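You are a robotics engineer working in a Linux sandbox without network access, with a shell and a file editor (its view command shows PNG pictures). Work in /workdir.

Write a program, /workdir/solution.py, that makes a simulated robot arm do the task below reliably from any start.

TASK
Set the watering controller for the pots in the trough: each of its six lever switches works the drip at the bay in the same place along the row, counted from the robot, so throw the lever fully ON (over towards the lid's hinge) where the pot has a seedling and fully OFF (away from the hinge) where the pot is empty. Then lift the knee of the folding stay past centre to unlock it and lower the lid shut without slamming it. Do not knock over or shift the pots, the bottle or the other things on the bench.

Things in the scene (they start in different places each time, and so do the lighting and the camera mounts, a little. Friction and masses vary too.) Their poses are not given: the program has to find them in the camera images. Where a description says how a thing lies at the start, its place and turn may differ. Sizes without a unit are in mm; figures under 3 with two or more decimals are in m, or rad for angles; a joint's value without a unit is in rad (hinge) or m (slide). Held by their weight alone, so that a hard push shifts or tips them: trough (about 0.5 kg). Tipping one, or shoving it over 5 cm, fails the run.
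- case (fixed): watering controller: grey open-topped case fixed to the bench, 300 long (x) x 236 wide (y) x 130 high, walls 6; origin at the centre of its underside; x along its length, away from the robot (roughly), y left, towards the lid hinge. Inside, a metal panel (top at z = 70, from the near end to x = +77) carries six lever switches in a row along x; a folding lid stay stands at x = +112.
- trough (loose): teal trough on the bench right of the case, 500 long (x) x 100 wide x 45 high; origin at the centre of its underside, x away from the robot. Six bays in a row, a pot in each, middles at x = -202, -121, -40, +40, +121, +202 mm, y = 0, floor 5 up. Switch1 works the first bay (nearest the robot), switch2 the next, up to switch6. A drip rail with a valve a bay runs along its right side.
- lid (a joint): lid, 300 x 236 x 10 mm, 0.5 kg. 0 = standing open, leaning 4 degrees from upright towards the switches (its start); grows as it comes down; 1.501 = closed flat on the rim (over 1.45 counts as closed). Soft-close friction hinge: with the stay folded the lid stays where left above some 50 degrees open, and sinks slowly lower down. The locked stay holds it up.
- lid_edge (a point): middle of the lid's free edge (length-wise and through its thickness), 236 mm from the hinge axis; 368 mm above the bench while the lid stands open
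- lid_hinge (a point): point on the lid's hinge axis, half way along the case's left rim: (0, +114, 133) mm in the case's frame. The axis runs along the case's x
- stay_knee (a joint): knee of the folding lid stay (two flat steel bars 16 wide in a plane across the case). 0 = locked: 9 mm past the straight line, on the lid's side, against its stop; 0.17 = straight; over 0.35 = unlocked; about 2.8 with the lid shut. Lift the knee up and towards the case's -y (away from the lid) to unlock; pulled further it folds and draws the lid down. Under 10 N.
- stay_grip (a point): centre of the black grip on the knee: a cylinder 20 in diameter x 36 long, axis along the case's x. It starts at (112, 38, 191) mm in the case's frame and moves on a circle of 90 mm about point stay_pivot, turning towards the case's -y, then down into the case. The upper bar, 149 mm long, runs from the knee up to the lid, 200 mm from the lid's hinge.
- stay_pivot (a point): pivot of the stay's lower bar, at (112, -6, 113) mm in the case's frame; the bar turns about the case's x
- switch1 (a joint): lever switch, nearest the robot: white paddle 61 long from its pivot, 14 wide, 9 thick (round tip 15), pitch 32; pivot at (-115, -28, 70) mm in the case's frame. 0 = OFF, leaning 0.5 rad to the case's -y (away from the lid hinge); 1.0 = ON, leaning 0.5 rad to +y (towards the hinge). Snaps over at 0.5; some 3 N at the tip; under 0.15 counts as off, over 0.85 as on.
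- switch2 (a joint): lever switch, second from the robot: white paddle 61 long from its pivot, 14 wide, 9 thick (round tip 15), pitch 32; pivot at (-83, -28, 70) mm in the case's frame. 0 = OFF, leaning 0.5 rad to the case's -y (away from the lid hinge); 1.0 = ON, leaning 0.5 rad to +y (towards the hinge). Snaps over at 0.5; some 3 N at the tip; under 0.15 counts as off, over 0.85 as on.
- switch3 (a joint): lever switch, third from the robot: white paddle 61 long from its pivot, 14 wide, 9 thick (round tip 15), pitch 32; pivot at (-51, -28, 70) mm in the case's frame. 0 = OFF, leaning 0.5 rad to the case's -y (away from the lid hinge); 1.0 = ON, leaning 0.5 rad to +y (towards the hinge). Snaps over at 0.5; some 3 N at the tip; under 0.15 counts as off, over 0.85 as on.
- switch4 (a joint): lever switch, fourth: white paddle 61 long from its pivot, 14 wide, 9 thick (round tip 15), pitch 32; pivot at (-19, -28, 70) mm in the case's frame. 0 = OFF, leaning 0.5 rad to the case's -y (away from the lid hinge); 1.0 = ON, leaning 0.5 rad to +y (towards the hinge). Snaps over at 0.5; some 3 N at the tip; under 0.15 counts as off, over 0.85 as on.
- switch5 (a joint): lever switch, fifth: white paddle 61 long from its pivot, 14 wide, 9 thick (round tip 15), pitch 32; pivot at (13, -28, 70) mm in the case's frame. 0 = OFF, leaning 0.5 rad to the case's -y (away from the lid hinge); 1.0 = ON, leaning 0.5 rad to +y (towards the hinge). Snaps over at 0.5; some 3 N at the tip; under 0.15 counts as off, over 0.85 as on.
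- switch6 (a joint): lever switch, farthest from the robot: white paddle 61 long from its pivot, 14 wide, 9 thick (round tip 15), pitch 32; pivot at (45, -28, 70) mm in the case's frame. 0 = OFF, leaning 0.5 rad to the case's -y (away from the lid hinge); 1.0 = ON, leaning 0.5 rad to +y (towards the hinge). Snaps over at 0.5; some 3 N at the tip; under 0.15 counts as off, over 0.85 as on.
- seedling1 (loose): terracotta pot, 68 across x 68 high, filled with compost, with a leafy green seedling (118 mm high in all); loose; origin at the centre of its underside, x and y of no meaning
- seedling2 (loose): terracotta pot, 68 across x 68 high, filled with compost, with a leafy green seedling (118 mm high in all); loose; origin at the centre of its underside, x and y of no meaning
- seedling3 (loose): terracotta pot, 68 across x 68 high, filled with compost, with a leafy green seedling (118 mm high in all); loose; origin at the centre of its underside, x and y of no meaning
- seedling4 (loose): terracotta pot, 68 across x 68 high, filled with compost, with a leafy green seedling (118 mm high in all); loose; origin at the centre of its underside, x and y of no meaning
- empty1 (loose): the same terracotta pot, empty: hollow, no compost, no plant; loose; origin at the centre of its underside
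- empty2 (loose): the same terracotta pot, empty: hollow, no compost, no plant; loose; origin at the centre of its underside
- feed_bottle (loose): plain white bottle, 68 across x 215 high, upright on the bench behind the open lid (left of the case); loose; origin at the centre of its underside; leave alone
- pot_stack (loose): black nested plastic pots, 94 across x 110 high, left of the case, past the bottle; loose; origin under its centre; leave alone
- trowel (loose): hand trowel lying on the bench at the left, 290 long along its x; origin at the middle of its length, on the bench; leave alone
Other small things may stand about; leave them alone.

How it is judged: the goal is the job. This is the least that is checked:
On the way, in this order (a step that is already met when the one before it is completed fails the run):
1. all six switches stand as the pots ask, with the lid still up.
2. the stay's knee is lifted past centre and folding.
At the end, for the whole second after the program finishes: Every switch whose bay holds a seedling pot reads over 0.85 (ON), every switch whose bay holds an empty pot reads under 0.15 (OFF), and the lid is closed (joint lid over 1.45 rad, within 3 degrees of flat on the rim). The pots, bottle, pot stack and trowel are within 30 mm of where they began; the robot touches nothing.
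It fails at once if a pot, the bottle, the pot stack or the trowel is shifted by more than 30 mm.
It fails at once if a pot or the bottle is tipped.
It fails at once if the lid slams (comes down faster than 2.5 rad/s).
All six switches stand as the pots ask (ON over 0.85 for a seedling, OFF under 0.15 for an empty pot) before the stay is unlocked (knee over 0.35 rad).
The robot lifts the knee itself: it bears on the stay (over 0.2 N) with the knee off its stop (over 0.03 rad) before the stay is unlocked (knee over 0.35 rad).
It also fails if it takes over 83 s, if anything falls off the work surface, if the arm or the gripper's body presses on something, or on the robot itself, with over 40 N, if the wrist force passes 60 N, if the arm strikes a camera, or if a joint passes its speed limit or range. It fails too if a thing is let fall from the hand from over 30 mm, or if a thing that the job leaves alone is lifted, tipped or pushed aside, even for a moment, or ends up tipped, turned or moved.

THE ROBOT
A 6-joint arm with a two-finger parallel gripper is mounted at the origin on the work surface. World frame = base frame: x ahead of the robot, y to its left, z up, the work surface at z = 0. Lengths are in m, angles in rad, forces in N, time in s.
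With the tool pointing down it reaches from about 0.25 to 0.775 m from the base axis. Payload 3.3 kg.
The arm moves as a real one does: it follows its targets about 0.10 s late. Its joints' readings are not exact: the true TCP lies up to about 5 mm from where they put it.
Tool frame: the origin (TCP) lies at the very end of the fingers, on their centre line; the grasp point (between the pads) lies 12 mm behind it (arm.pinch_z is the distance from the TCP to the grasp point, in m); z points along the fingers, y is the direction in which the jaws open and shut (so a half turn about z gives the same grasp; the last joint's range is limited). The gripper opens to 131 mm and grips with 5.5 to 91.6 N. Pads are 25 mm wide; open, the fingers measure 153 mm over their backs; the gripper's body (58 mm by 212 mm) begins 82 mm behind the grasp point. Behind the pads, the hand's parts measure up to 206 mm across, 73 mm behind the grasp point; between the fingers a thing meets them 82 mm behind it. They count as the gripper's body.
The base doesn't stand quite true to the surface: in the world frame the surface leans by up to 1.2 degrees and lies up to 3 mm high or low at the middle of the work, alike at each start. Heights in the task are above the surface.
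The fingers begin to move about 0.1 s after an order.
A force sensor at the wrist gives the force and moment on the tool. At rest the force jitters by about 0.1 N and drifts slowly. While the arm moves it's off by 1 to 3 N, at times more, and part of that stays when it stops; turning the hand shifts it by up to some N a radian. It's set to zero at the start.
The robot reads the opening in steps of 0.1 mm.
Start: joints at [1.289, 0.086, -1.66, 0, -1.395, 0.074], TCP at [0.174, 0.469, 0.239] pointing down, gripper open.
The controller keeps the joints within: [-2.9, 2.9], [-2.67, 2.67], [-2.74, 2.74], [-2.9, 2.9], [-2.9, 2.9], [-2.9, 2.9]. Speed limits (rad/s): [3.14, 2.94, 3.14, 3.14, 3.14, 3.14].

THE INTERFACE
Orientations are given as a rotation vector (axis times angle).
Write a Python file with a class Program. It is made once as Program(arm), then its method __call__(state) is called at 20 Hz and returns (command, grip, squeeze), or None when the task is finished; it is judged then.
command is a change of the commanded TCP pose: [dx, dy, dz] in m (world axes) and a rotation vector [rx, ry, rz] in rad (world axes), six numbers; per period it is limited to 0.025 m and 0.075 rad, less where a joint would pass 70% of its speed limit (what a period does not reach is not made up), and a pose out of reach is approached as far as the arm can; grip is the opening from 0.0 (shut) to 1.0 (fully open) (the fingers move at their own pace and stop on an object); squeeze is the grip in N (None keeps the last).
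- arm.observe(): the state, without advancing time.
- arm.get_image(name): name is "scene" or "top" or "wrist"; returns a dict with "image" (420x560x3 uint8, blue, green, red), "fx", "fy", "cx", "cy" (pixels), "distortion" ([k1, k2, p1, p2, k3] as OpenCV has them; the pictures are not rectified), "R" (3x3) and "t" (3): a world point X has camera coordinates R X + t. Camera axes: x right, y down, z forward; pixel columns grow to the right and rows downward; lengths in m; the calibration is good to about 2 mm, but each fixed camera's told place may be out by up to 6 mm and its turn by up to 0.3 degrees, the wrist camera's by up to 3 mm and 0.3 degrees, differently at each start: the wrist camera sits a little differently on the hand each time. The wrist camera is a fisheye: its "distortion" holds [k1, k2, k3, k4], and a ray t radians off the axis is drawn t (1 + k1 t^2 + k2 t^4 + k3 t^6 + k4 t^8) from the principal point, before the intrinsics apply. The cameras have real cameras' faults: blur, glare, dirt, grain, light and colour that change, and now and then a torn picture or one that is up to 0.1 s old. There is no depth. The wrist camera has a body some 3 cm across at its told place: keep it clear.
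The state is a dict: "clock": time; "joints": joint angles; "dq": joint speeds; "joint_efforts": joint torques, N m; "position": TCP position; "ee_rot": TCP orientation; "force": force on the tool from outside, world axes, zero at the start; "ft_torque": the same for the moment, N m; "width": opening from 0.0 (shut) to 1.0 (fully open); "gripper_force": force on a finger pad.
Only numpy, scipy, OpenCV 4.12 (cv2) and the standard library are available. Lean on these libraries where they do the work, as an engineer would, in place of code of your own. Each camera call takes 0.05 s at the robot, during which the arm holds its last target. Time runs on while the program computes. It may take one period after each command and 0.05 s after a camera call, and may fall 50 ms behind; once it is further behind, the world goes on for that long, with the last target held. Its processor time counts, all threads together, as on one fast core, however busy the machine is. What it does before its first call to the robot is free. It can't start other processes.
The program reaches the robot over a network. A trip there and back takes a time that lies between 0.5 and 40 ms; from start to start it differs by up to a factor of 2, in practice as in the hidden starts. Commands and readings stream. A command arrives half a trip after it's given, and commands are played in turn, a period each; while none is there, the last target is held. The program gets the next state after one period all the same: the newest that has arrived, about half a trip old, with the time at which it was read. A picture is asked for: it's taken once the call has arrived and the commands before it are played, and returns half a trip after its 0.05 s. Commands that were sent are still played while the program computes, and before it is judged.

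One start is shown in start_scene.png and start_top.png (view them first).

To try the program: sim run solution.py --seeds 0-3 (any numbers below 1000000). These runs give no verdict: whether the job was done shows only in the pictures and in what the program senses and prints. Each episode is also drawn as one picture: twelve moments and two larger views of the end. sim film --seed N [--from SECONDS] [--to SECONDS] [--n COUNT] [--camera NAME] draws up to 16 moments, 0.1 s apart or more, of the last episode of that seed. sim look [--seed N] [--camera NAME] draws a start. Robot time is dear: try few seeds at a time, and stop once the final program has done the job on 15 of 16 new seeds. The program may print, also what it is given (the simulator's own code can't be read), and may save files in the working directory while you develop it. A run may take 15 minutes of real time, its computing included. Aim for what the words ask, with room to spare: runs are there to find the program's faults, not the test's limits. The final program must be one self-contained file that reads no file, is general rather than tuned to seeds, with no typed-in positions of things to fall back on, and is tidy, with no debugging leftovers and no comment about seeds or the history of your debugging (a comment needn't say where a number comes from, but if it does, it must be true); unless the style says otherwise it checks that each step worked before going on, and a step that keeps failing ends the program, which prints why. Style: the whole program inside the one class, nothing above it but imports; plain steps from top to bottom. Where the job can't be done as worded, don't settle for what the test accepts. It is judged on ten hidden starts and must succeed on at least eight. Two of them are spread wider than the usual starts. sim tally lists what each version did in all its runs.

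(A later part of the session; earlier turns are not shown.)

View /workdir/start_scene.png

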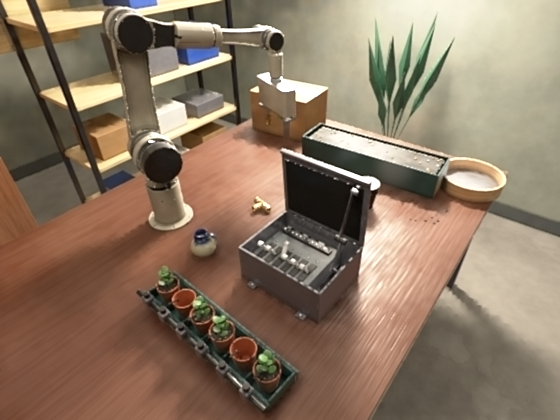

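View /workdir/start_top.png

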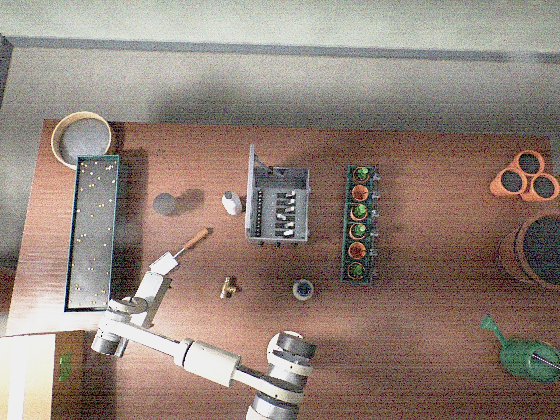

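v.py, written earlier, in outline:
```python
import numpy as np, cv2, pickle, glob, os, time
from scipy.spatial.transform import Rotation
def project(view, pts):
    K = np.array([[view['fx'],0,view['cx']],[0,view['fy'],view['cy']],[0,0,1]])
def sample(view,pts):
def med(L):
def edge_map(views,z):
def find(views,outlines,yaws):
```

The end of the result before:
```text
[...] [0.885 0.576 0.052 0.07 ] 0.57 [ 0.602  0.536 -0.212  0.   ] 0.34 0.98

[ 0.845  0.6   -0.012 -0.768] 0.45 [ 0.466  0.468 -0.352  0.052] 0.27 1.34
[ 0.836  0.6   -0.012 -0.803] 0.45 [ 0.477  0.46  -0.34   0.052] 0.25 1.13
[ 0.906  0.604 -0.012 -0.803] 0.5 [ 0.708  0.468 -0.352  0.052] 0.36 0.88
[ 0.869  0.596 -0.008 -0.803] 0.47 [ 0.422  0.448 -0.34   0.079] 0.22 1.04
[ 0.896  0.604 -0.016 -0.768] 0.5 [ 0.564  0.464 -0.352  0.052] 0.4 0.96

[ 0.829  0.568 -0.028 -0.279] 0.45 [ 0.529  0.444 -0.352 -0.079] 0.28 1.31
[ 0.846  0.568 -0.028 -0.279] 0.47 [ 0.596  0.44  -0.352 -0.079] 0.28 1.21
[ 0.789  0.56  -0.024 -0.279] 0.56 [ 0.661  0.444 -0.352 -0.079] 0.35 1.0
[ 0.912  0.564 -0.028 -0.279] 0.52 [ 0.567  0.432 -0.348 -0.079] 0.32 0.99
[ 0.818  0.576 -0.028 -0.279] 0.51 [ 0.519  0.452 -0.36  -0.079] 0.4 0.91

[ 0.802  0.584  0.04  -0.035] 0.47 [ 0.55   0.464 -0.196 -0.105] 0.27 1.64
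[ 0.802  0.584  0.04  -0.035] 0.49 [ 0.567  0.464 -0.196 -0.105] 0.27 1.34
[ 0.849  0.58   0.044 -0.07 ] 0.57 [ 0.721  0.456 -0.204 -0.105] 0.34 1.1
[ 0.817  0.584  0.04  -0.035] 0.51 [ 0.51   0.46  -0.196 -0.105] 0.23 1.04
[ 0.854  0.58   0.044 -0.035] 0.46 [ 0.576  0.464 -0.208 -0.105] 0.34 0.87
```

```bash
cd /workdir; sed '/^if __name__/,$d' v.py > p2.py; sed -n '/^class Program/,/def run/p' p1.py >> p2.py; cat >> p2.py <<'E'
        Ro=Rotation
        o={}
        s.p=s.st['position'].copy(); s.R=Ro.from_rotvec(s.st['ee_rot'])
        for n in ('top','scene'): o[n]=[s.arm.get_image(n) for i in range(3)]
        V=[med(o[n]) for n in ('top','scene')]
        c=find(V,CASE,np.radians(np.arange(-70,71,2)))[0]; tr=find(V,TR,np.radians(np.arange(-30,31,1.5)))[0]
        print(c,tr); o['c']=c;o['tr']=tr
        D=Ro.from_rotvec([np.pi,0,0])
        yield from s.move([.25,.38,.45],Ro.from_euler('z',1.0)*D,1.0)
        s.grip=0
        Z=Ro.from_euler('z',c[3]); C=np.array([c[1],c[2],0])
        yield from s.move(C+Z.apply([-.07,-.06,.43]),Z*D,1.8)
        o['w']=[]
        for p,t in (([-.07,-.05,.23],8),([-.12,-.09,.19],20),([-.03,-.04,.17],8),([.03,-.06,.25],0)):
            yield from s.move(C+Z.apply(p),Z*Ro.from_euler('x',t,degrees=True)*D,1.2)
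            for i in range(8): yield np.zeros(6)
            o['w'].append([s.arm.get_image('wrist') for i in range(3)])
        pickle.dump(o,open('d/b_%.4f.pkl'%o['top'][0]['t'][0],'wb'))
Ro=Rotation
E
sim run p2.py --seeds 6-9; python3 -c "
import cv2,numpy as np,pickle,glob,os
F=sorted(glob.glob('d/b_*'),key=os.path.getmtime);print(F)
O=[pickle.load(open(f,'rb')) for f in F]
cv2.imwrite('m.png',np.vstack([np.hstack([cv2.resize(w[0]['image'][:280,90:450],None,fx=1.4,fy=1.4) for w in o['w']]) for o in O]))
"
```

View /workdir/m.png

```text
seed 6: ran (12.44 s, 0.72 s of it while the program computed)
  peaks (forces smoothed over 0.04 s; joint_speed as a share of its limit): {'wrist_N': 2.04, 'joint_speed': 0.24}
  printed:
    (np.float64(0.7566253268889112), np.float64(0.5640000000000004), np.float64(0.17600000000000082), np.float64(0.4537856055185257)) (np.float64(0.537917406108576), np.float64(0.5320000000000004), np.float64(-0.26399999999999957), np.float64(-0.05235987755982989))
seed 7: ran (12.34 s, 0.61 s of it while the program computed)
  peaks (forces smoothed over 0.04 s; joint_speed as a share of its limit): {'wrist_N': 2.03, 'joint_speed': 0.24}
  printed:
    (np.float64(0.8423335262712557), np.float64(0.5800000000000004), np.float64(0.1440000000000008), np.float64(-0.03490658503988659)) (np.float64(0.508146416066457), np.float64(0.5240000000000004), np.float64(-0.2959999999999996), np.float64(0.07853981633974483))
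seed 8: ran (12.91 s, 0.98 s of it while the program computed)
  peaks (forces smoothed over 0.04 s; joint_speed as a share of its limit): {'wrist_N': 2.02, 'joint_speed': 0.25}
  printed:
    (np.float64(0.6806262643740674), np.float64(0.5680000000000004), np.float64(0.1560000000000008), np.float64(0.24434609527920614)) (np.float64(0.5315430816427745), np.float64(0.40800000000000025), np.float64(-0.3199999999999996), np.float64(-0.026179938779914945))
seed 9: ran (12.33 s, 0.57 s of it while the program computed)
  peaks (forces smoothed over 0.04 s; joint_speed as a share of its limit): {'wrist_N': 2.02, 'joint_speed': 0.29}
  printed:
    (np.float64(0.8110237271068669), np.float64(0.5840000000000004), np.float64(0.08400000000000074), np.float64(0.06981317007977318)) (np.float64(0.5043303564126812), np.float64(0.3800000000000002), np.float64(-0.3839999999999997), np.float64(0.10471975511965978))
seed 6 drawn, picture: /workdir/pics/film_11_6.png
seed 7 drawn, picture: /workdir/pics/film_11_7.png
seed 8 drawn, picture: /workdir/pics/film_11_8.png
seed 9 drawn, picture: /workdir/pics/film_11_9.png
4 run
['d/b_0.0696.pkl', 'd/b_0.0208.pkl', 'd/b_0.0743.pkl', 'd/b_0.0316.pkl']
```

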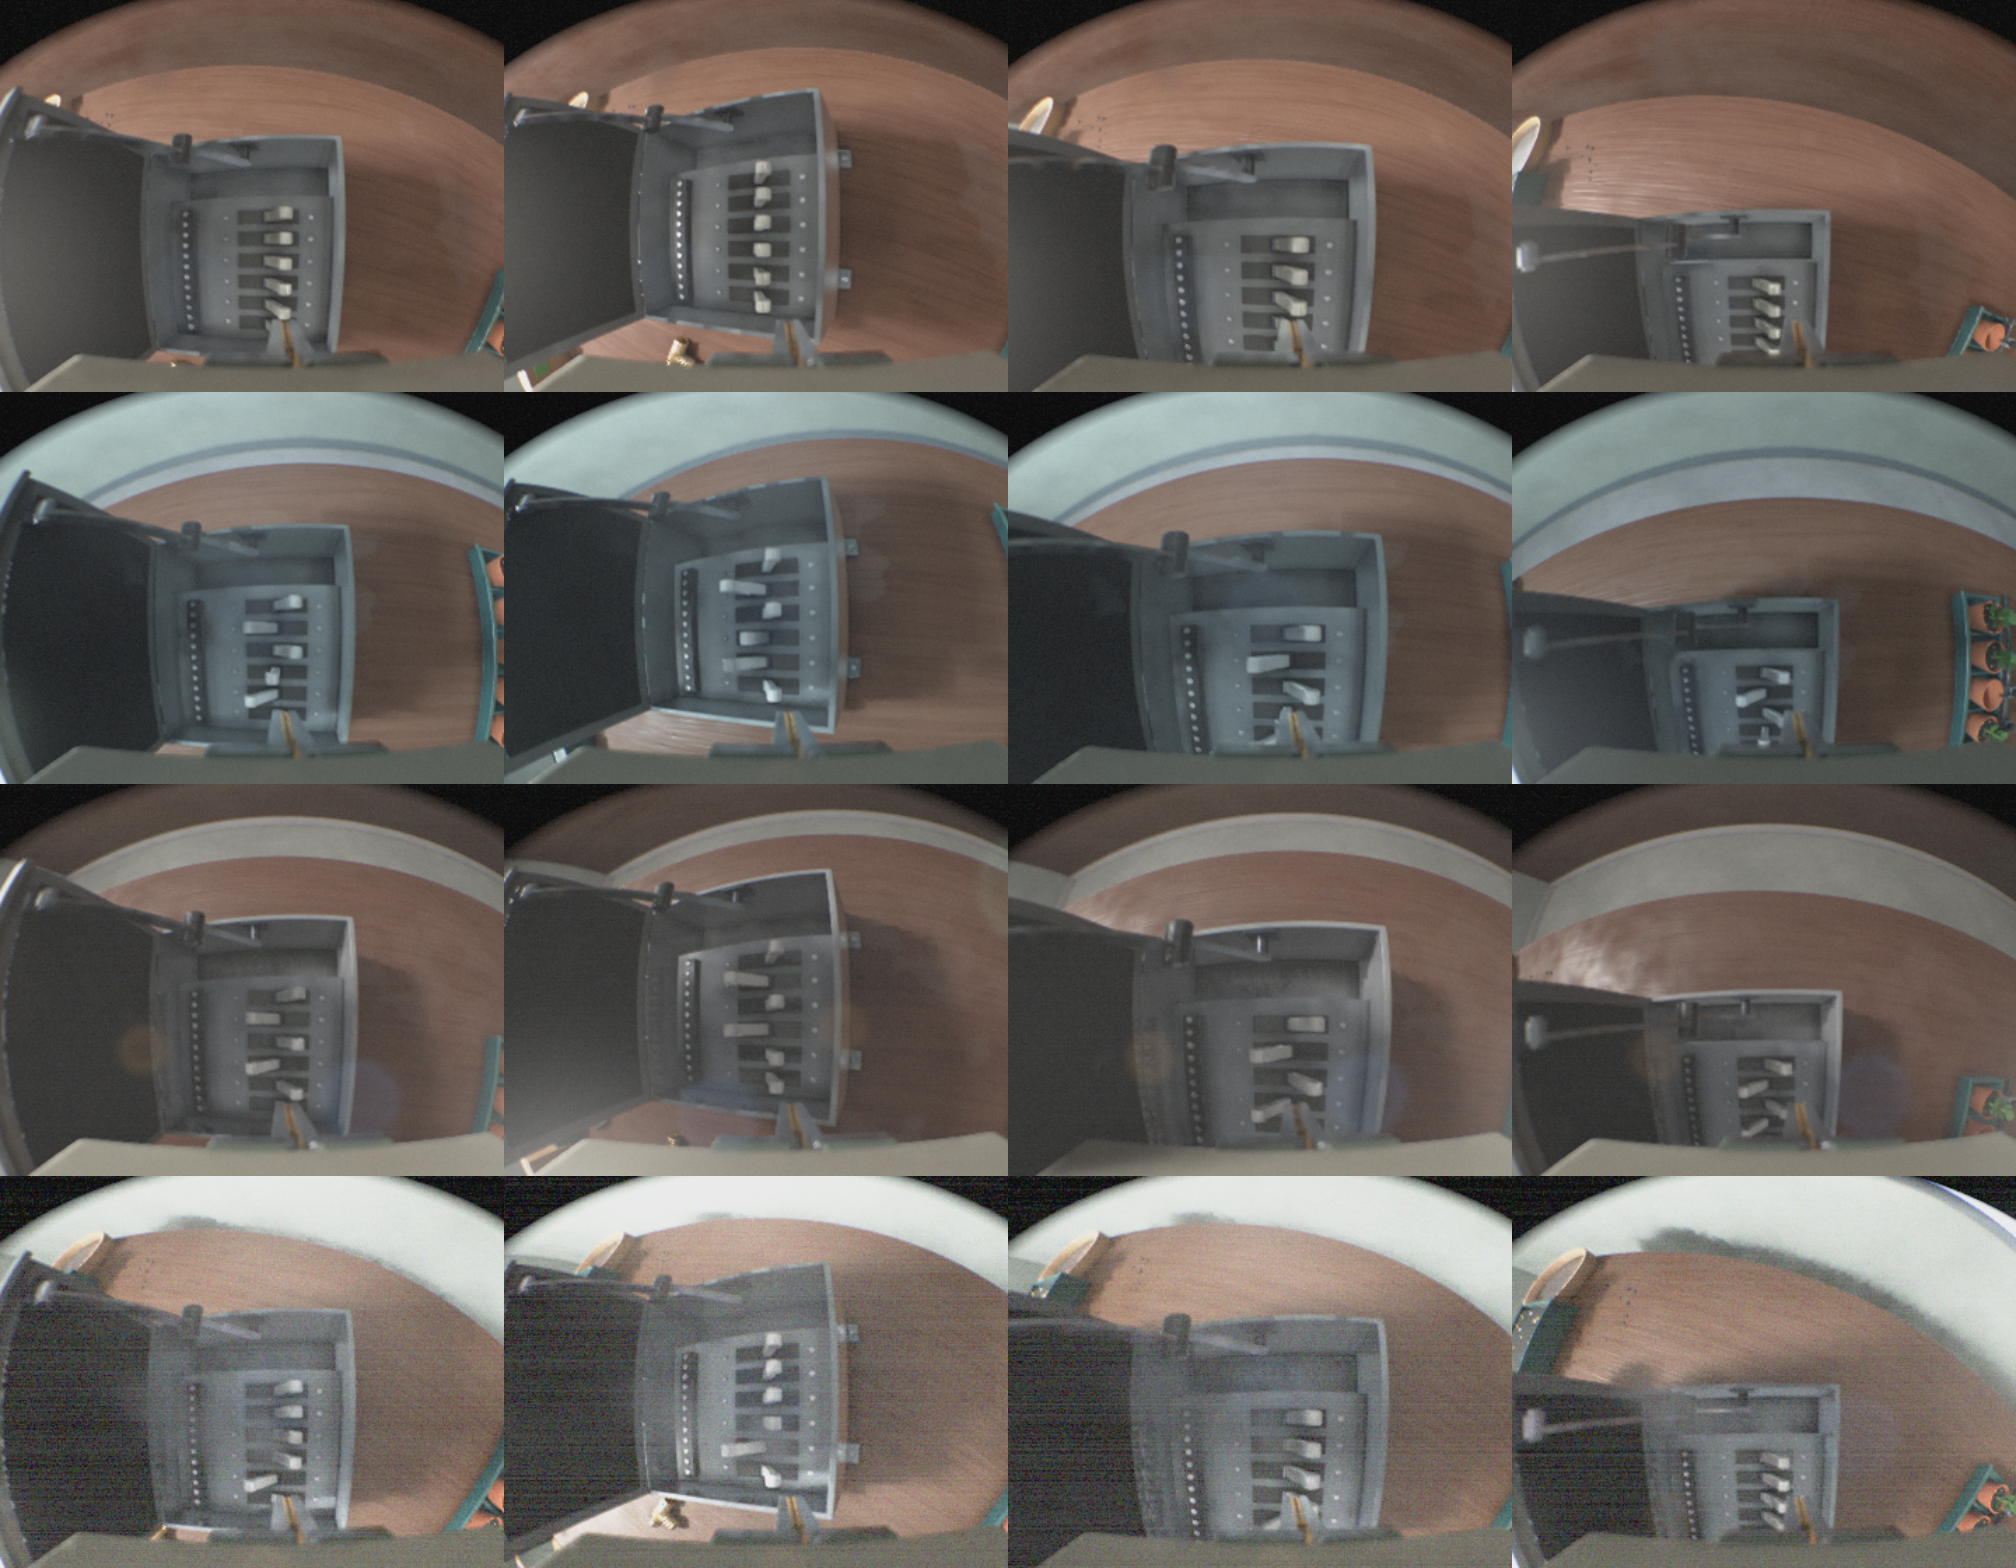

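```bash
cd /workdir; cat > f.py <<'E'
from v import *
from scipy.optimize import least_squares
def seg(a,b,step=0.006):
    a,b=np.array(a,float),np.array(b,float); L=np.linalg.norm(b-a); n=max(2,int(L/step))
    return np.hstack([a+(b-a)*((np.arange(n)+.5)/n)[:,None],np.tile((b-a)/L,(n,1))])
def place(q,p): return Rotation.from_euler('zyx',q[3:]).apply(p)+q[:3]
M=[]
for X,Y in ((.15,.118),(.144,.112)):
    M+=[seg((X,-Y,.13),(X,.0,.13)),seg((-X,-Y,.13),(-X,.1,.13)),seg((-X,-Y,.13),(X,-Y,.13))]
M=np.vstack(M)
def fit(views,q,M,reach=(6,4,2,2)):
    q0=q.copy()
    for r in reach:
        obs=[]
        for v in views:
            uv,seen=project(v,place(q,M[:,:3])); uv2,_=project(v,place(q,M[:,:3]+.001*M[:,3:]))
            t=uv2-uv; t/=np.linalg.norm(t,axis=1)[:,None]; n=t[:,::-1]*[1,-1]
            s=np.arange(-r-.5,r+.51,.25)
            prof=0
            for k in (-1.5,0,1.5):
                prof=prof+cv2.remap(np.log(cv2.GaussianBlur(v['image'],(0,0),.6)+20),(uv[:,None]+k*t[:,None]+s[None,:,None]*n[:,None]).astype(np.float32),None,cv2.INTER_LINEAR)
            g=np.linalg.norm(prof[:,4:]-prof[:,:-4],axis=2); s=s[2:-2]
            j=(g*np.exp(-.5*(s/r)**2)).argmax(1)
            obs.append((v,seen,n,uv+s[j,None]*n))
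        def res(q): return np.concatenate([((project(v,place(q,M[:,:3]))[0]-u)*n).sum(1)[ok] for v,ok,n,u in obs]+[q[4:]/.005])
        sol=least_squares(res,q,loss='cauchy',f_scale=r/4,x_scale=.01); q=sol.x
    return q,np.mean(abs(sol.fun)<1)
if __name__=='__main__':
  rows=[]
  for f in sorted(glob.glob('d/b_*'),key=os.path.getmtime):
    o=pickle.load(open(f,'rb')); V=[med(w) for w in o['w']]
    c=o['c']; q=np.array([c[1],c[2],0,c[3],0,0])
    q,s=fit(V,q,M); print(q.round(4),s)
    g=np.stack(np.meshgrid(np.arange(-.16,.16,.0005),np.arange(-.13,.13,.0005),[.0705],indexing='ij'),-1)[:,:,0]
    rows.append([np.clip(1.5*sample(v,place(q,g.reshape(-1,3)).reshape(g.shape))[0],0,255) for v in V[:3]])
  cv2.imwrite('m.png',np.vstack([np.hstack(r) for r in rows[:2]]))
E
python3 f.py
```

View /workdir/m.png

```text
[5.618e-01 1.619e-01 4.000e-04 2.440e-01 9.600e-03 1.000e-04] 0.685981308411215
[ 0.5784  0.1436  0.0009 -0.0206  0.0139 -0.0177] 0.8175046554934823
[ 0.5845  0.0824  0.0013  0.0727  0.0034 -0.0064] 0.9124767225325885
[ 0.5616  0.177   0.002   0.4552  0.0091 -0.0013] 0.9031657355679702
[ WARN:0@5.878] global loadsave.cpp:1063 imwrite_ Unsupported depth image for selected encoder is fallbacked to CV_8U.
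```

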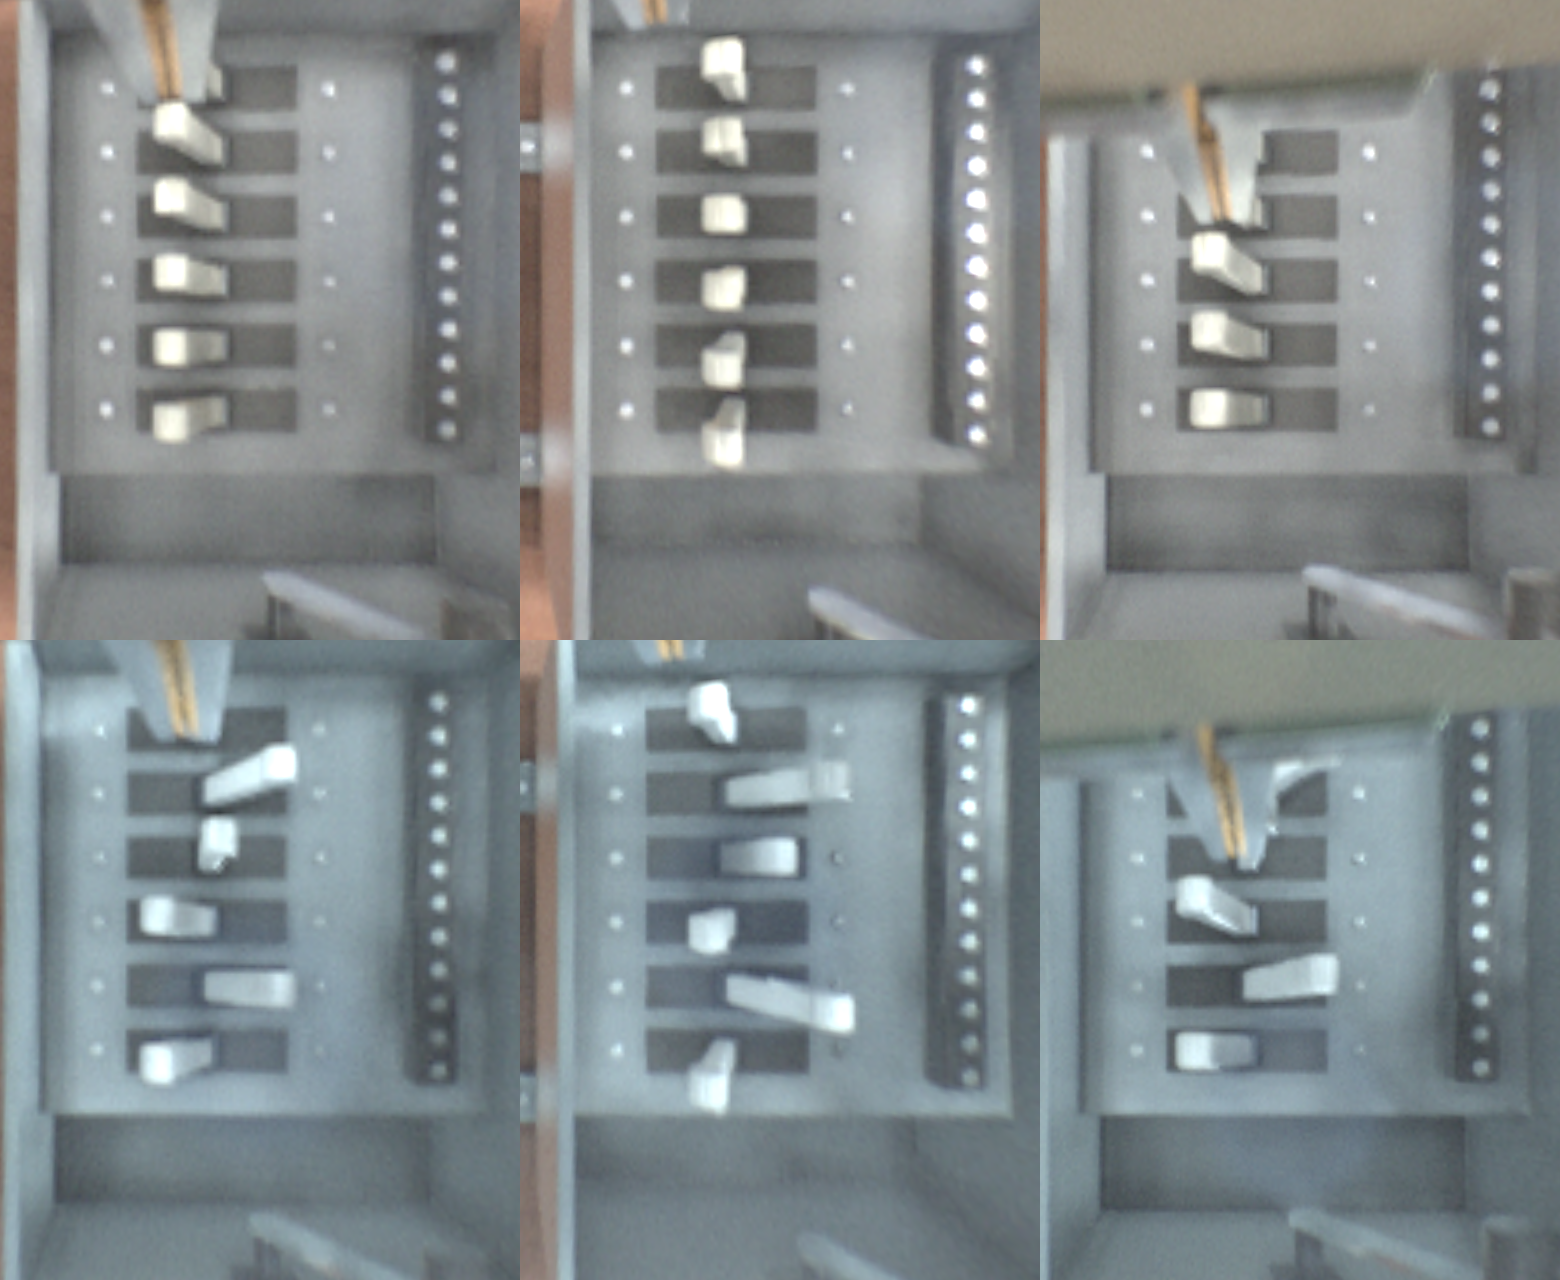

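```bash
cd /workdir; cat > solution.py <<'E'
import cv2
import numpy as np
from scipy import fft
from scipy.optimize import least_squares
from scipy.spatial.transform import Rotation


class Program:
    """Sets the watering controller's switches, unlocks the stay and shuts the lid.

    The job is a generator that yields one command a period. Lengths are in m,
    angles in rad; places are in the case's frame unless said otherwise.
    """

    PERIOD = 0.05
    TRIES = 3

    # The gripper.
    FULL_OPENING = 0.131
    FINGER_THICKNESS = 0.011
    PAD_WIDTH = 0.025
    SQUEEZE = 15.0

    # The case. A "lean" is an angle from upright, positive towards the hinge.
    HALF_LENGTH, HALF_WIDTH, RIM_Z = 0.150, 0.118, 0.130
    PIVOTS = np.array([[-0.115 + 0.032 * i, -0.028, 0.070] for i in range(6)])
    SLOT_HALF_X, SLOT_HALF_Y = 0.011, 0.040
    THROW, TIP_ARM, TIP_RADIUS = 0.5, 0.054, 0.0075
    STAY_PIVOT = np.array([0.112, -0.006, 0.113])
    STAY_ARM, STAY_LOCKED, GRIP_LENGTH = 0.090, np.arctan2(0.044, 0.078), 0.036
    HINGE = np.array([0.0, 0.114, 0.133])
    LID_WIDTH, LID_THICKNESS, LID_OPEN, LID_SHUT = 0.236, 0.010, -0.07, -np.pi / 2
    OVER_LID = 0.42

    # The trough, in its own frame.
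    BAYS = np.array([-0.202, -0.121, -0.040, 0.040, 0.121, 0.202])
    TROUGH_HALF_LENGTH, TROUGH_HALF_WIDTH, TROUGH_Z = 0.250, 0.050, 0.045
    POT_RADIUS, POT_RIM_Z, LEAF_Z = 0.032, 0.073, 0.090

    def __init__(self, arm):
        cv2.setNumThreads(1)
        self.arm = arm
        self.state = None
        self.position = self.rotation = None  # the commanded TCP pose, world frame
        self.opening = self.FULL_OPENING
        self.case = None                      # x, y, z, yaw, pitch, roll
        self.steps = self.job()

    def __call__(self, state):
        self.state = state
        try:
            command = next(self.steps)
        except StopIteration:
            return None
        except RuntimeError as reason:
            print(f"Stopped at {state['clock']:.1f} s: {reason}")
            return None
        return command, self.opening / self.FULL_OPENING, self.SQUEEZE

    # ------------------------------------------------------------------ the job

    def job(self):
        self.take_measured_pose()
        fixed_views = [self.picture("top"), self.picture("scene")]
        self.case = self.find_case(fixed_views)
        trough = self.find_trough(fixed_views)
        wanted = yield from self.read_pots(trough, fixed_views)
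        yield from self.measure_case()
        yield from self.set_switches(wanted)
        yield from self.unlock_stay()
        yield from self.close_lid()
        print("Done: switches set, stay folded, lid shut.")

    def read_pots(self, trough, fixed_views):
        """Look at the trough from above; True for each bay that holds a seedling."""
        yield from self.move([*self.position[:2], self.OVER_LID], self.rotation)
        yield from self.move(self.at([-0.1, 0, self.OVER_LID]), self.hand(trough))
        for attempt in range(self.TRIES):
            lookout = self.place(trough, [-0.10, 0.10 - 0.05 * attempt, self.OVER_LID])
            yield from self.go(lookout, self.hand(trough))
            views = fixed_views + [self.picture("wrist")]
            green = np.nanmedian([self.leaf_shares(v, trough) for v in views], axis=0)
            if np.all((green > 0.3) | (green < 0.15)):
                print("Seedlings in bays", np.flatnonzero(green > 0.3) + 1)
                return green > 0.3
            fixed_views = [self.picture("top"), self.picture("scene")]
        raise RuntimeError(f"cannot tell seedlings from empty pots (green: {green.round(2)})")

    def measure_case(self):
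        """Refine the case's pose from two close views with the wrist camera."""
        self.opening = 0.08
        yield from self.move(self.at([-0.08, -0.10, self.OVER_LID]), self.hand(self.case))
        for _ in range(self.TRIES):
            yield from self.go(self.at([-0.05, -0.09, 0.23]), self.hand(self.case, -0.25))
            views = [self.picture("wrist")]
            views.append((yield from self.look_at_switches()))
            pose, matched = self.fit_case(views)
            if matched > 0.5 and np.linalg.norm(pose[:3] - self.case[:3]) < 0.025:
                self.case = pose
                return
        raise RuntimeError("the case's edges do not match the close views")

    def look_at_switches(self):
        """A wrist picture from straight above the middle of the row."""
        self.opening = 0.08
        yield from self.go(self.at([-0.125, -0.025, 0.19]), self.hand(self.case, -0.1))
        return self.picture("wrist")

    def set_switches(self, wanted):
        """Throw every switch not seen to stand as wanted, until all of them are."""
        sides = np.where(wanted, 1, -1)
        for attempt in range(self.TRIES + 1):
            view = yield from self.look_at_switches()
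            wrong = np.flatnonzero(sides * self.switch_contrasts(view) < 0.15)
            if len(wrong) == 0:
                return
            if attempt == self.TRIES:
                raise RuntimeError(f"switches {wrong + 1} do not stand as the pots ask")
            print("Throwing switches", wrong + 1)
            for index in wrong:
                yield from self.throw(index, sides[index])

    def throw(self, index, side):
        """Push one paddle over: side +1 for ON, -1 for OFF.

        ON is pushed with the back of the shut fingers and OFF with the pad of the
        finger nearer the hinge, jaws part open, which keeps the wide hand off the lid.
        """
        hand = self.hand(self.case, -0.1)
        self.opening = 0.0 if side > 0 else 0.05
        face = self.FINGER_THICKNESS if side > 0 else self.opening / 2

        def touching(lean, gap=0.0):
            tip = self.PIVOTS[index] + self.TIP_ARM * self.direction(lean)
            tcp = self.at(tip + [0, -side * (self.TIP_RADIUS + gap), -0.012])
            return tcp + hand.apply([0, face, 0])

        start = touching(-side * self.THROW, gap=0.009)
        rise = np.array([0, 0, 0.048])
        yield from self.go(start + rise, hand)
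        if (yield from self.move(start, hand, speed=0.06, limit=8.0)):
            leans = side * np.linspace(-self.THROW, 0.33, 9)
            yield from self.follow([touching(lean) for lean in leans], hand, 0.05, limit=15.0)
            yield from self.wait(0.15)
            yield from self.move(self.position - side * self.along([0, 0.005, 0]), hand)
        yield from self.move(self.position + rise, hand)

    def unlock_stay(self):
        """Pinch the knee's grip by its ends and draw it along its circle, past centre."""
        hand = self.hand(self.case, lean=-0.35, turn=-np.pi / 2)
        fingers = hand.apply([0, 0, 1])

        def holding(lean):
            grip = self.at(self.STAY_PIVOT + self.STAY_ARM * self.direction(lean))
            return grip + self.arm.pinch_z * fingers

        self.opening = 0.075
        yield from self.move(self.at([0.0, -0.10, 0.25]), hand)
        for _ in range(self.TRIES):
            yield from self.go(holding(self.STAY_LOCKED) - 0.05 * fingers, hand)
            if (yield from self.move(holding(self.STAY_LOCKED), hand, speed=0.05, limit=8.0)):
                yield from self.wait(0.3)
                free_force = self.state["force"]
                yield from self.set_jaws(0.0)
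                if self.holds_grip():
                    break
                yield from self.set_jaws(0.075)
        else:
            raise RuntimeError("could not take hold of the stay's grip")

        # The hand gives way to any force across the circle.
        give = np.zeros(3)
        for lean in np.interp(self.ease(70), [0, 1], [self.STAY_LOCKED, -0.35]):
            force = self.state["force"] - free_force
            if np.linalg.norm(force) > 35.0:
                break
            tangent = self.along(self.direction(lean - np.pi / 2))
            across = force - (force @ tangent) * tangent
            give += 4e-5 * (across - np.clip(across, -3.0, 3.0))
            yield self.command(holding(lean) + give, hand)
        yield from self.wait(0.3)
        folded = lean < 0.0 and self.holds_grip()
        yield from self.set_jaws(0.075)
        yield from self.move(self.position - 0.06 * fingers, hand)
        if not folded:
            raise RuntimeError("the stay's knee did not come past centre in the fingers")

    def close_lid(self):
        """Walk the lid down with the fingertips on its outside, and feel that it is shut."""
        hand = self.hand(self.case, turn=-np.pi / 2)
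        reach = self.LID_WIDTH - 0.03

        def on_lid(lean):
            outward = self.LID_THICKNESS / 2 * self.direction(lean + np.pi / 2)
            contact = self.HINGE + reach * self.direction(lean) + outward
            return self.at(contact + [-0.04, self.PAD_WIDTH / 2, 0])

        self.opening = 0.0
        behind = on_lid(self.LID_OPEN + 0.05)
        yield from self.move(self.at([0.03, -0.08, self.OVER_LID]), hand)
        yield from self.go([*behind[:2], self.OVER_LID], hand)
        if not (yield from self.move(behind, hand, speed=0.1, limit=8.0)):
            raise RuntimeError("something is in the way behind the lid")

        arc = [on_lid(lean) for lean in np.linspace(self.LID_OPEN, self.LID_SHUT + 0.07, 40)]
        lowered = yield from self.follow(arc, hand, 0.05, limit=25.0)
        shut = False
        for _ in range(self.TRIES if lowered else 0):
            yield from self.wait(0.5)
            pressed = on_lid(self.LID_SHUT - 0.05)
            touched = not (yield from self.move(pressed, hand, speed=0.007, limit=6.0))
            gap = self.state["position"][2] - on_lid(self.LID_SHUT)[2]
            shut = touched and gap < 0.007
            if shut:
                break
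        yield from self.go(self.position + [0, 0.0, 0.10], hand)
        if not shut:
            raise RuntimeError("the lid did not come down flat on the rim")

    def holds_grip(self):
        return abs(self.state["width"] * self.FULL_OPENING - self.GRIP_LENGTH) < 0.005

    # ------------------------------------------------------------------ frames

    @staticmethod
    def place(pose, points):
        """Points of a thing's own frame in the world."""
        return Rotation.from_euler("ZYX", pose[3:]).apply(points) + pose[:3]

    def at(self, point):
        return self.place(self.case, point)

    def along(self, vector):
        return self.at(vector) - self.case[:3]

    @staticmethod
    def direction(lean):
        return np.array([0.0, np.sin(lean), np.cos(lean)])

    @staticmethod
    def hand(pose, lean=0.0, turn=0.0):
        """The tool pointing down, square to a thing; then turned about itself and leant."""
        return Rotation.from_euler("ZYX", pose[3:]) * Rotation.from_euler("XZX", [-lean, turn, np.pi])

    # ------------------------------------------------------------------ motion

    def take_measured_pose(self):
        self.position = np.array(self.state["position"])
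        self.rotation = Rotation.from_rotvec(self.state["ee_rot"])

    def command(self, position, rotation):
        """The change that takes the commanded pose to this one."""
        change = np.r_[position - self.position, (rotation * self.rotation.inv()).as_rotvec()]
        self.position, self.rotation = position, rotation
        return change

    @staticmethod
    def ease(periods):
        """Shares of a path, one a period, that start and stop gently."""
        return (1 - np.cos(np.linspace(0, np.pi, periods + 1)[1:])) / 2

    def wait(self, seconds):
        for _ in range(round(seconds / self.PERIOD)):
            yield np.zeros(6)

    def set_jaws(self, opening):
        """Order an opening and wait until the fingers have stopped."""
        self.opening = opening
        yield from self.wait(0.3)
        for _ in range(20):
            before = self.state["width"]
            yield from self.wait(0.1)
            if abs(self.state["width"] - before) < 0.002:
                return

    def follow(self, points, rotation, speed, limit=np.inf):
        """Pass through world points; False if stopped by a force that grew by over limit."""
        path = np.vstack([self.position, points])
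        lengths = np.r_[0, np.cumsum(np.linalg.norm(np.diff(path, axis=0), axis=1))]
        first, turn = self.rotation, (rotation * self.rotation.inv()).as_rotvec()
        seconds = max(lengths[-1] / speed, np.linalg.norm(turn) / 0.85, np.sqrt(lengths[-1] / 0.25))
        free_force = self.state["force"]
        for share in self.ease(int(seconds / self.PERIOD) + 1):
            if np.linalg.norm(self.state["force"] - free_force) > limit:
                return False
            point = np.array([np.interp(share * lengths[-1], lengths, axis) for axis in path.T])
            yield self.command(point, Rotation.from_rotvec(share * turn) * first)
        return True

    def move(self, position, rotation, speed=0.28, limit=np.inf):
        return (yield from self.follow([position], rotation, speed, limit))

    def go(self, position, rotation):
        """Move through free space and check that the arm and the jaws have arrived."""
        for _ in range(self.TRIES):
            yield from self.move(position, rotation)
            for _ in range(25):
                yield from self.wait(self.PERIOD)
                turn = Rotation.from_rotvec(self.state["ee_rot"]) * rotation.inv()
                if (np.linalg.norm(self.state["position"] - position) < 0.002
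                        and turn.magnitude() < 0.01
                        and np.abs(self.state["dq"]).max() < 0.03
                        and abs(self.state["width"] * self.FULL_OPENING - self.opening) < 0.003):
                    return
            self.take_measured_pose()
        raise RuntimeError(f"the arm cannot reach {np.round(position, 3)}")

    # ------------------------------------------------------------------ vision

    def picture(self, camera):
        """The median of three frames, which is rid of torn and stale ones."""
        frames = [self.arm.get_image(camera) for _ in range(3)]
        image = np.sort([frame["image"] for frame in frames], axis=0)[1]
        return {**frames[-1], "image": image.astype(np.float32)}

    @staticmethod
    def project(view, points):
        """Pixels of world points, and which of the points are in view."""
        local = points.reshape(-1, 3) @ np.transpose(view["R"]) + view["t"]
        matrix = np.array([[view["fx"], 0, view["cx"]], [0, view["fy"], view["cy"]], [0, 0, 1]])
        lens = (np.zeros(3), np.zeros(3), matrix, np.asarray(view["distortion"], float))
        seen = local[:, 2] > 0.02
        if len(view["distortion"]) == 4:
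            pixels = cv2.fisheye.projectPoints(local[None], *lens)[0].reshape(-1, 2)
            seen &= local[:, 1] < 0.22 * local[:, 2]  # the hand hides what lies below
        else:
            pixels = cv2.projectPoints(local, *lens)[0].reshape(-1, 2)
        seen &= (pixels > 0).all(1) & (pixels + 1 < view["image"].shape[1::-1]).all(1)
        return pixels.reshape(*points.shape[:-1], 2), seen.reshape(points.shape[:-1])

    def sample(self, view, points):
        """Colours at a two-dimensional array of world points, and which are in view."""
        pixels, seen = self.project(view, points)
        return cv2.remap(view["image"], pixels.astype(np.float32), None, cv2.INTER_LINEAR), seen

    @staticmethod
    def outline(corners, step=0.004):
        """Points along a line of corners (as x + iy), and the unit normals to their right."""
        points, normals = [], []
        for a, b in zip(corners[:-1], corners[1:]):
            count = max(1, round(abs(b - a) / step))
            points.extend(a + (b - a) * (np.arange(count) + 0.5) / count)
            normals.extend([-1j * (b - a) / abs(b - a)] * count)
        return np.array(points), np.array(normals)

    @staticmethod
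    def rectangle(half_x, half_y):
        """Corners, anticlockwise from the near left one and back to it."""
        return half_x * np.array([-1, -1, 1, 1, -1]) + 1j * half_y * np.array([1, -1, -1, 1, 1])

    def search_bench(self, views, outlines, yaws):
        """The pose at which level outlines (height, points, normals) best meet edges; its score.

        Each view is mapped onto the outline's plane. Edge directions are kept as complex
        numbers of twice their angle, so that light-to-dark and dark-to-light count alike.
        """
        cell = 0.004
        xs, ys = cell * np.arange(25, 250), cell * np.arange(-175, 125)
        spectra = []
        for height, _, _ in outlines:
            plane = np.stack(np.meshgrid(xs, ys, [height], indexing="ij"), -1)[:, :, 0]
            edges = 0
            for view in views:
                colours, seen = self.sample(view, plane)
                dx, dy = np.gradient(cv2.GaussianBlur(np.log(colours + 20), (0, 0), 1), axis=(0, 1))
                energy = (dx**2 + dy**2).sum(2)
                floor = 3 * np.median(energy[seen]) + 1e-9
                edges = edges + seen * ((dx + 1j * dy) ** 2).sum(2) / (energy + floor)
            spectra.append(fft.fft2(edges / len(views)))

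        best_score, best_pose = -np.inf, None
        for yaw in yaws:
            product = 0
            for spectrum, (_, points, normals) in zip(spectra, outlines):
                cells = np.round(points * np.exp(1j * yaw) / cell)
                template = np.zeros(spectrum.shape, complex)
                np.add.at(template, (cells.real.astype(int), cells.imag.astype(int)),
                          (normals * np.exp(1j * yaw)) ** 2)
                product = product + spectrum * fft.fft2(template).conj()
            scores = fft.ifft2(product).real / sum(len(points) for _, points, _ in outlines)
            i, j = np.unravel_index(scores.argmax(), scores.shape)
            if scores[i, j] > best_score:
                best_score, best_pose = scores[i, j], np.array([xs[i], ys[j], 0, yaw, 0, 0])
        return best_pose, best_score

    def find_case(self, views):
        """The case's rough pose, from three sides of its rim and the lid's free edge."""
        rim = self.rectangle(self.HALF_LENGTH - 0.002, self.HALF_WIDTH - 0.002)[:4]
        _, edge_y, edge_z = self.HINGE + self.LID_WIDTH * self.direction(self.LID_OPEN)
        edge = np.array([-self.HALF_LENGTH, self.HALF_LENGTH]) + 1j * edge_y
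        outlines = [(self.RIM_Z, *self.outline(rim)), (edge_z, *self.outline(edge))]
        pose, score = self.search_bench(views, outlines, np.radians(np.arange(-80, 81, 2)))
        if score < 0.45:
            raise RuntimeError(f"cannot find the case (best match {score:.2f})")
        return pose

    def find_trough(self, views):
        """The trough's pose, from its rim and the rims of the six pots."""
        rim = self.rectangle(self.TROUGH_HALF_LENGTH, self.TROUGH_HALF_WIDTH)
        ring = np.exp(2j * np.pi * np.arange(40) / 40)
        pots = (self.BAYS[:, None] + self.POT_RADIUS * ring).ravel()
        outlines = [(self.TROUGH_Z, *self.outline(rim)), (self.POT_RIM_Z, pots, np.tile(ring, 6))]
        pose, score = self.search_bench(views, outlines, np.radians(np.arange(-45, 46, 1.5)))
        if score < 0.25:
            raise RuntimeError(f"cannot find the trough (best match {score:.2f})")
        return pose

    def leaf_shares(self, view, trough):
        """For each bay, the share of the pot's middle that is green; NaN if out of view."""
        patch = np.mgrid[-0.016:0.016:9j, -0.016:0.016:9j, 0:1].reshape(3, -1).T
        points = [self.place(trough, patch + [x, 0, self.LEAF_Z]) for x in self.BAYS]
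        colours, seen = self.sample(view, np.array(points))
        green = colours[..., 1] > 1.05 * colours[..., 2]
        return np.where(seen.all(1), green.mean(1), np.nan)

    def fit_case(self, views):
        """The case's pose fitted to edges in close views, and the share of edges that agree.

        The edges are the switches' slots, darker than the panel round them, and the
        outside of the rim, less red than the bench round it.
        """
        rim = self.outline(self.rectangle(self.HALF_LENGTH, self.HALF_WIDTH)[:4], 0.006)
        slot = self.outline(self.rectangle(self.SLOT_HALF_X, self.SLOT_HALF_Y), 0.007)
        parts = [(rim, [0, 0, self.RIM_Z], [-0.5, -0.5, 1.0])]
        parts += [(slot, pivot + [0, 0, 0.001], [0.3, 0.3, 0.3]) for pivot in self.PIVOTS]
        points = np.vstack([np.c_[p.real, p.imag, 0 * p.real] + origin for (p, _), origin, _ in parts])
        normals = np.vstack([np.c_[n.real, n.imag, 0 * n.real] for (_, n), _, _ in parts])
        tints = np.vstack([np.tile(tint, (len(p), 1)) for (p, _), _, tint in parts])
        tangents = np.cross([0, 0, 1], normals)

        pose, step = self.case, 0.0005
        for reach in (0.016, 0.008, 0.004, 0.003):
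            offsets = np.arange(-reach, reach + step / 2, step)
            probes = points[:, None] + offsets[:, None] * normals[:, None]
            found = []
            for view in views:
                profiles = 0
                for shift in (-0.002, 0.002):
                    world = self.place(pose, (probes + shift * tangents[:, None]).reshape(-1, 3))
                    colours, seen = self.sample(view, world.reshape(probes.shape))
                    profiles = profiles + np.einsum("psc,pc->ps", np.log(colours + 20), tints)
                strongest = (profiles[:, 4:] - profiles[:, :-4]).argmax(1) + 2
                edges = self.place(pose, probes[np.arange(len(points)), strongest])
                found.append((view, edges, seen.all(1)))

            def misses(trial):
                """How far, in mm, each edge's line of sight passes from the model's edge."""
                turn = Rotation.from_euler("ZYX", trial[3:]).inv()
                result = []
                for view, edges, seen in found:
                    eye = turn.apply(-np.transpose(view["R"]) @ view["t"] - trial[:3])
                    across = np.cross(turn.apply(edges - trial[:3]) - eye, tangents)
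                    across /= np.linalg.norm(across, axis=1, keepdims=True)
                    result.append(1000 * ((points - eye) * across).sum(1)[seen])
                return np.concatenate([*result, trial[4:] / 0.005])

            fit = least_squares(misses, pose, loss="cauchy", f_scale=200 * reach, x_scale=0.01)
            pose = fit.x
        return pose, np.mean(np.abs(fit.fun) < 1.0)

    def switch_contrasts(self, view):
        """For each switch, how much brighter the paddle's ON place is than its OFF place."""
        brightness = []
        for lean in (self.THROW, -self.THROW):
            stem = np.linspace(0.022, 0.045, 12)[:, None] * self.direction(lean)
            colours, _ = self.sample(view, np.array([self.at(p + stem) for p in self.PIVOTS]))
            brightness.append(colours.mean(axis=(1, 2)))
        return np.log((brightness[0] + 1) / (brightness[1] + 1))
E
cat > t.py <<'E'
import pickle,glob,os,time,numpy as np
from solution import Program
from v import med
np.set_printoptions(precision=4,suppress=True,linewidth=160)
P=Program(None)
for f in sorted(glob.glob('d/[ab]_*')):
    o=pickle.load(open(f,'rb')); V=[med(o[n]) for n in ('top','scene')]
    P.case=P.find_case(V); tr=P.find_trough(V)
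    print(f,P.case)
    if 'wrist' in o: V.append(med(o['wrist']))
    print(np.array([P.leaf_shares(v,tr) for v in V]).round(2))
    if 'w' in o:
        W=[med(w) for w in o['w']]
        for ws in (W[:2],W[2:],W[:1],W[1:2]):
            t=time.time(); q,m=P.fit_case(ws); print(q,m,time.time()-t)
        P.case=P.fit_case(W[:2])[0]; print(P.switch_contrasts(W[0]))
E
python3 t.py
```

```text
d/a_0.0285.pkl [0.564  0.152  0.     0.4887 0.     0.    ]
[[0.   0.84 0.91 0.91 0.   0.95]
 [0.   0.99 0.95 0.93 0.   0.95]
 [0.   0.93 0.9  0.96 0.   0.95]]
d/a_0.0288.pkl [ 0.568  -0.028   0.     -0.2793  0.      0.    ]
[[0.91 0.   0.89 0.   0.9  0.93]
 [0.9  0.   0.93 0.   0.95 0.99]
 [ nan 0.01 0.84 0.01 0.67 0.8 ]]
d/a_0.0556.pkl [ 0.6    -0.012   0.     -0.8029  0.      0.    ]
[[0.79 0.   0.   0.86 0.84 0.93]
 [0.93 0.   0.   0.94 0.98 0.94]
 [0.79 0.   0.   0.69 0.81 0.81]]
d/a_0.0790.pkl [0.568  0.052  0.     0.0349 0.     0.    ]
[[0.96 0.   0.95 0.83 0.   0.91]
 [1.   0.15 0.94 0.91 0.17 0.95]
 [0.79 0.   0.75 0.69 0.   0.72]]
d/a_0.0846.pkl [ 0.532   0.08    0.     -0.2094  0.      0.    ]
[[0.84 0.8  0.   0.96 0.   0.86]
 [0.93 0.9  0.   0.99 0.   0.99]
 [0.64 0.84 0.   0.83 0.   0.84]]
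d/a_0.0908.pkl [ 0.568   0.04    0.     -0.0349  0.      0.    ]
[[0.95 0.96 0.   0.88 0.9  0.  ]
 [0.98 0.89 0.   0.88 0.83 0.01]
 [0.77 0.89 0.   0.86 0.88 0.  ]]
d/b_0.0208.pkl [ 0.58    0.144   0.     -0.0349  0.      0.    ]
[[0.68 0.   0.79 0.   0.68 0.72]
 [0.79 0.   0.9  0.   0.93 0.94]]
[ 0.5788  0.1454  0.0022 -0.0201  0.0051 -0.0028] 0.8478260869565217 0.12760019302368164
[ 0.5795  0.1456  0.0024 -0.0195 -0.0011  0.0017] 0.7901234567901234 0.12964749336242676
[ 0.5792  0.1456  0.0022 -0.0192 -0.0005 -0.0019] 0.8515625 0.07864189147949219
[ 0.5784  0.145   0.0025 -0.0203  0.0117 -0.0048] 0.8758389261744967 0.07983112335205078
[-0.3209  0.7404  0.2509 -0.5693  0.5133 -0.5901]
d/b_0.0316.pkl [0.564  0.176  0.     0.4538 0.     0.    ]
[[0.   0.9  0.   0.93 0.94 0.94]
 [0.   0.86 0.   0.86 0.9  0.89]]
[ 0.5617  0.1772  0.0028  0.4557 -0.001   0.0083] 0.7119565217391305 0.1460857391357422
[0.5623 0.1771 0.0033 0.4564 0.0012 0.0011] 0.739454094292804 0.13496804237365723
[ 0.562   0.1771  0.003   0.4538 -0.0004  0.003 ] 0.734375 0.0845785140991211
[0.5615 0.1758 0.0033 0.4554 0.0084 0.0013] 0.7483221476510067 0.09694552421569824
[-0.1929  0.7334 -0.4568 -0.1974 -0.4109 -0.4641]
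d/b_0.0696.pkl [0.568  0.156  0.     0.2443 0.     0.    ]
[[0.89 0.   0.88 0.9  0.85 0.  ]
 [0.88 0.02 0.96 0.94 0.91 0.05]]
[ 0.5604  0.167   0.0016  0.242   0.0061 -0.001 ] 0.8641304347826086 0.13596391677856445
[ 0.5609  0.1678  0.0021  0.2455 -0.0004  0.0016] 0.87146529562982 0.13754057884216309
[ 0.5607  0.1673  0.002   0.2424  0.0013 -0.0005] 0.84765625 0.0784139633178711
[ 0.56    0.1661  0.0017  0.2427  0.012  -0.0053] 0.889261744966443 0.10989570617675781
[-0.4885 -0.5356 -0.5916 -0.6231 -0.5285 -0.5187]
d/b_0.0743.pkl [0.584  0.084  0.     0.0698 0.     0.    ]
[[0.86 0.89 0.89 0.   0.   0.85]
 [0.91 0.88 0.78 0.   0.   0.81]]
[ 0.5848  0.0829  0.0022  0.0708 -0.002   0.0011] 0.7554347826086957 0.13933300971984863
[ 0.5846  0.0829  0.0033  0.0726  0.0056 -0.0035] 0.7395577395577395 0.14256668090820312
[ 0.5852  0.083   0.0032  0.0728 -0.0015 -0.0014] 0.734375 0.09399819374084473
[ 0.5845  0.0824  0.0022  0.07   -0.     -0.0012] 0.8322147651006712 0.07398009300231934
[-0.3542 -0.4421  0.6404 -0.4688  0.4794 -0.3452]
```

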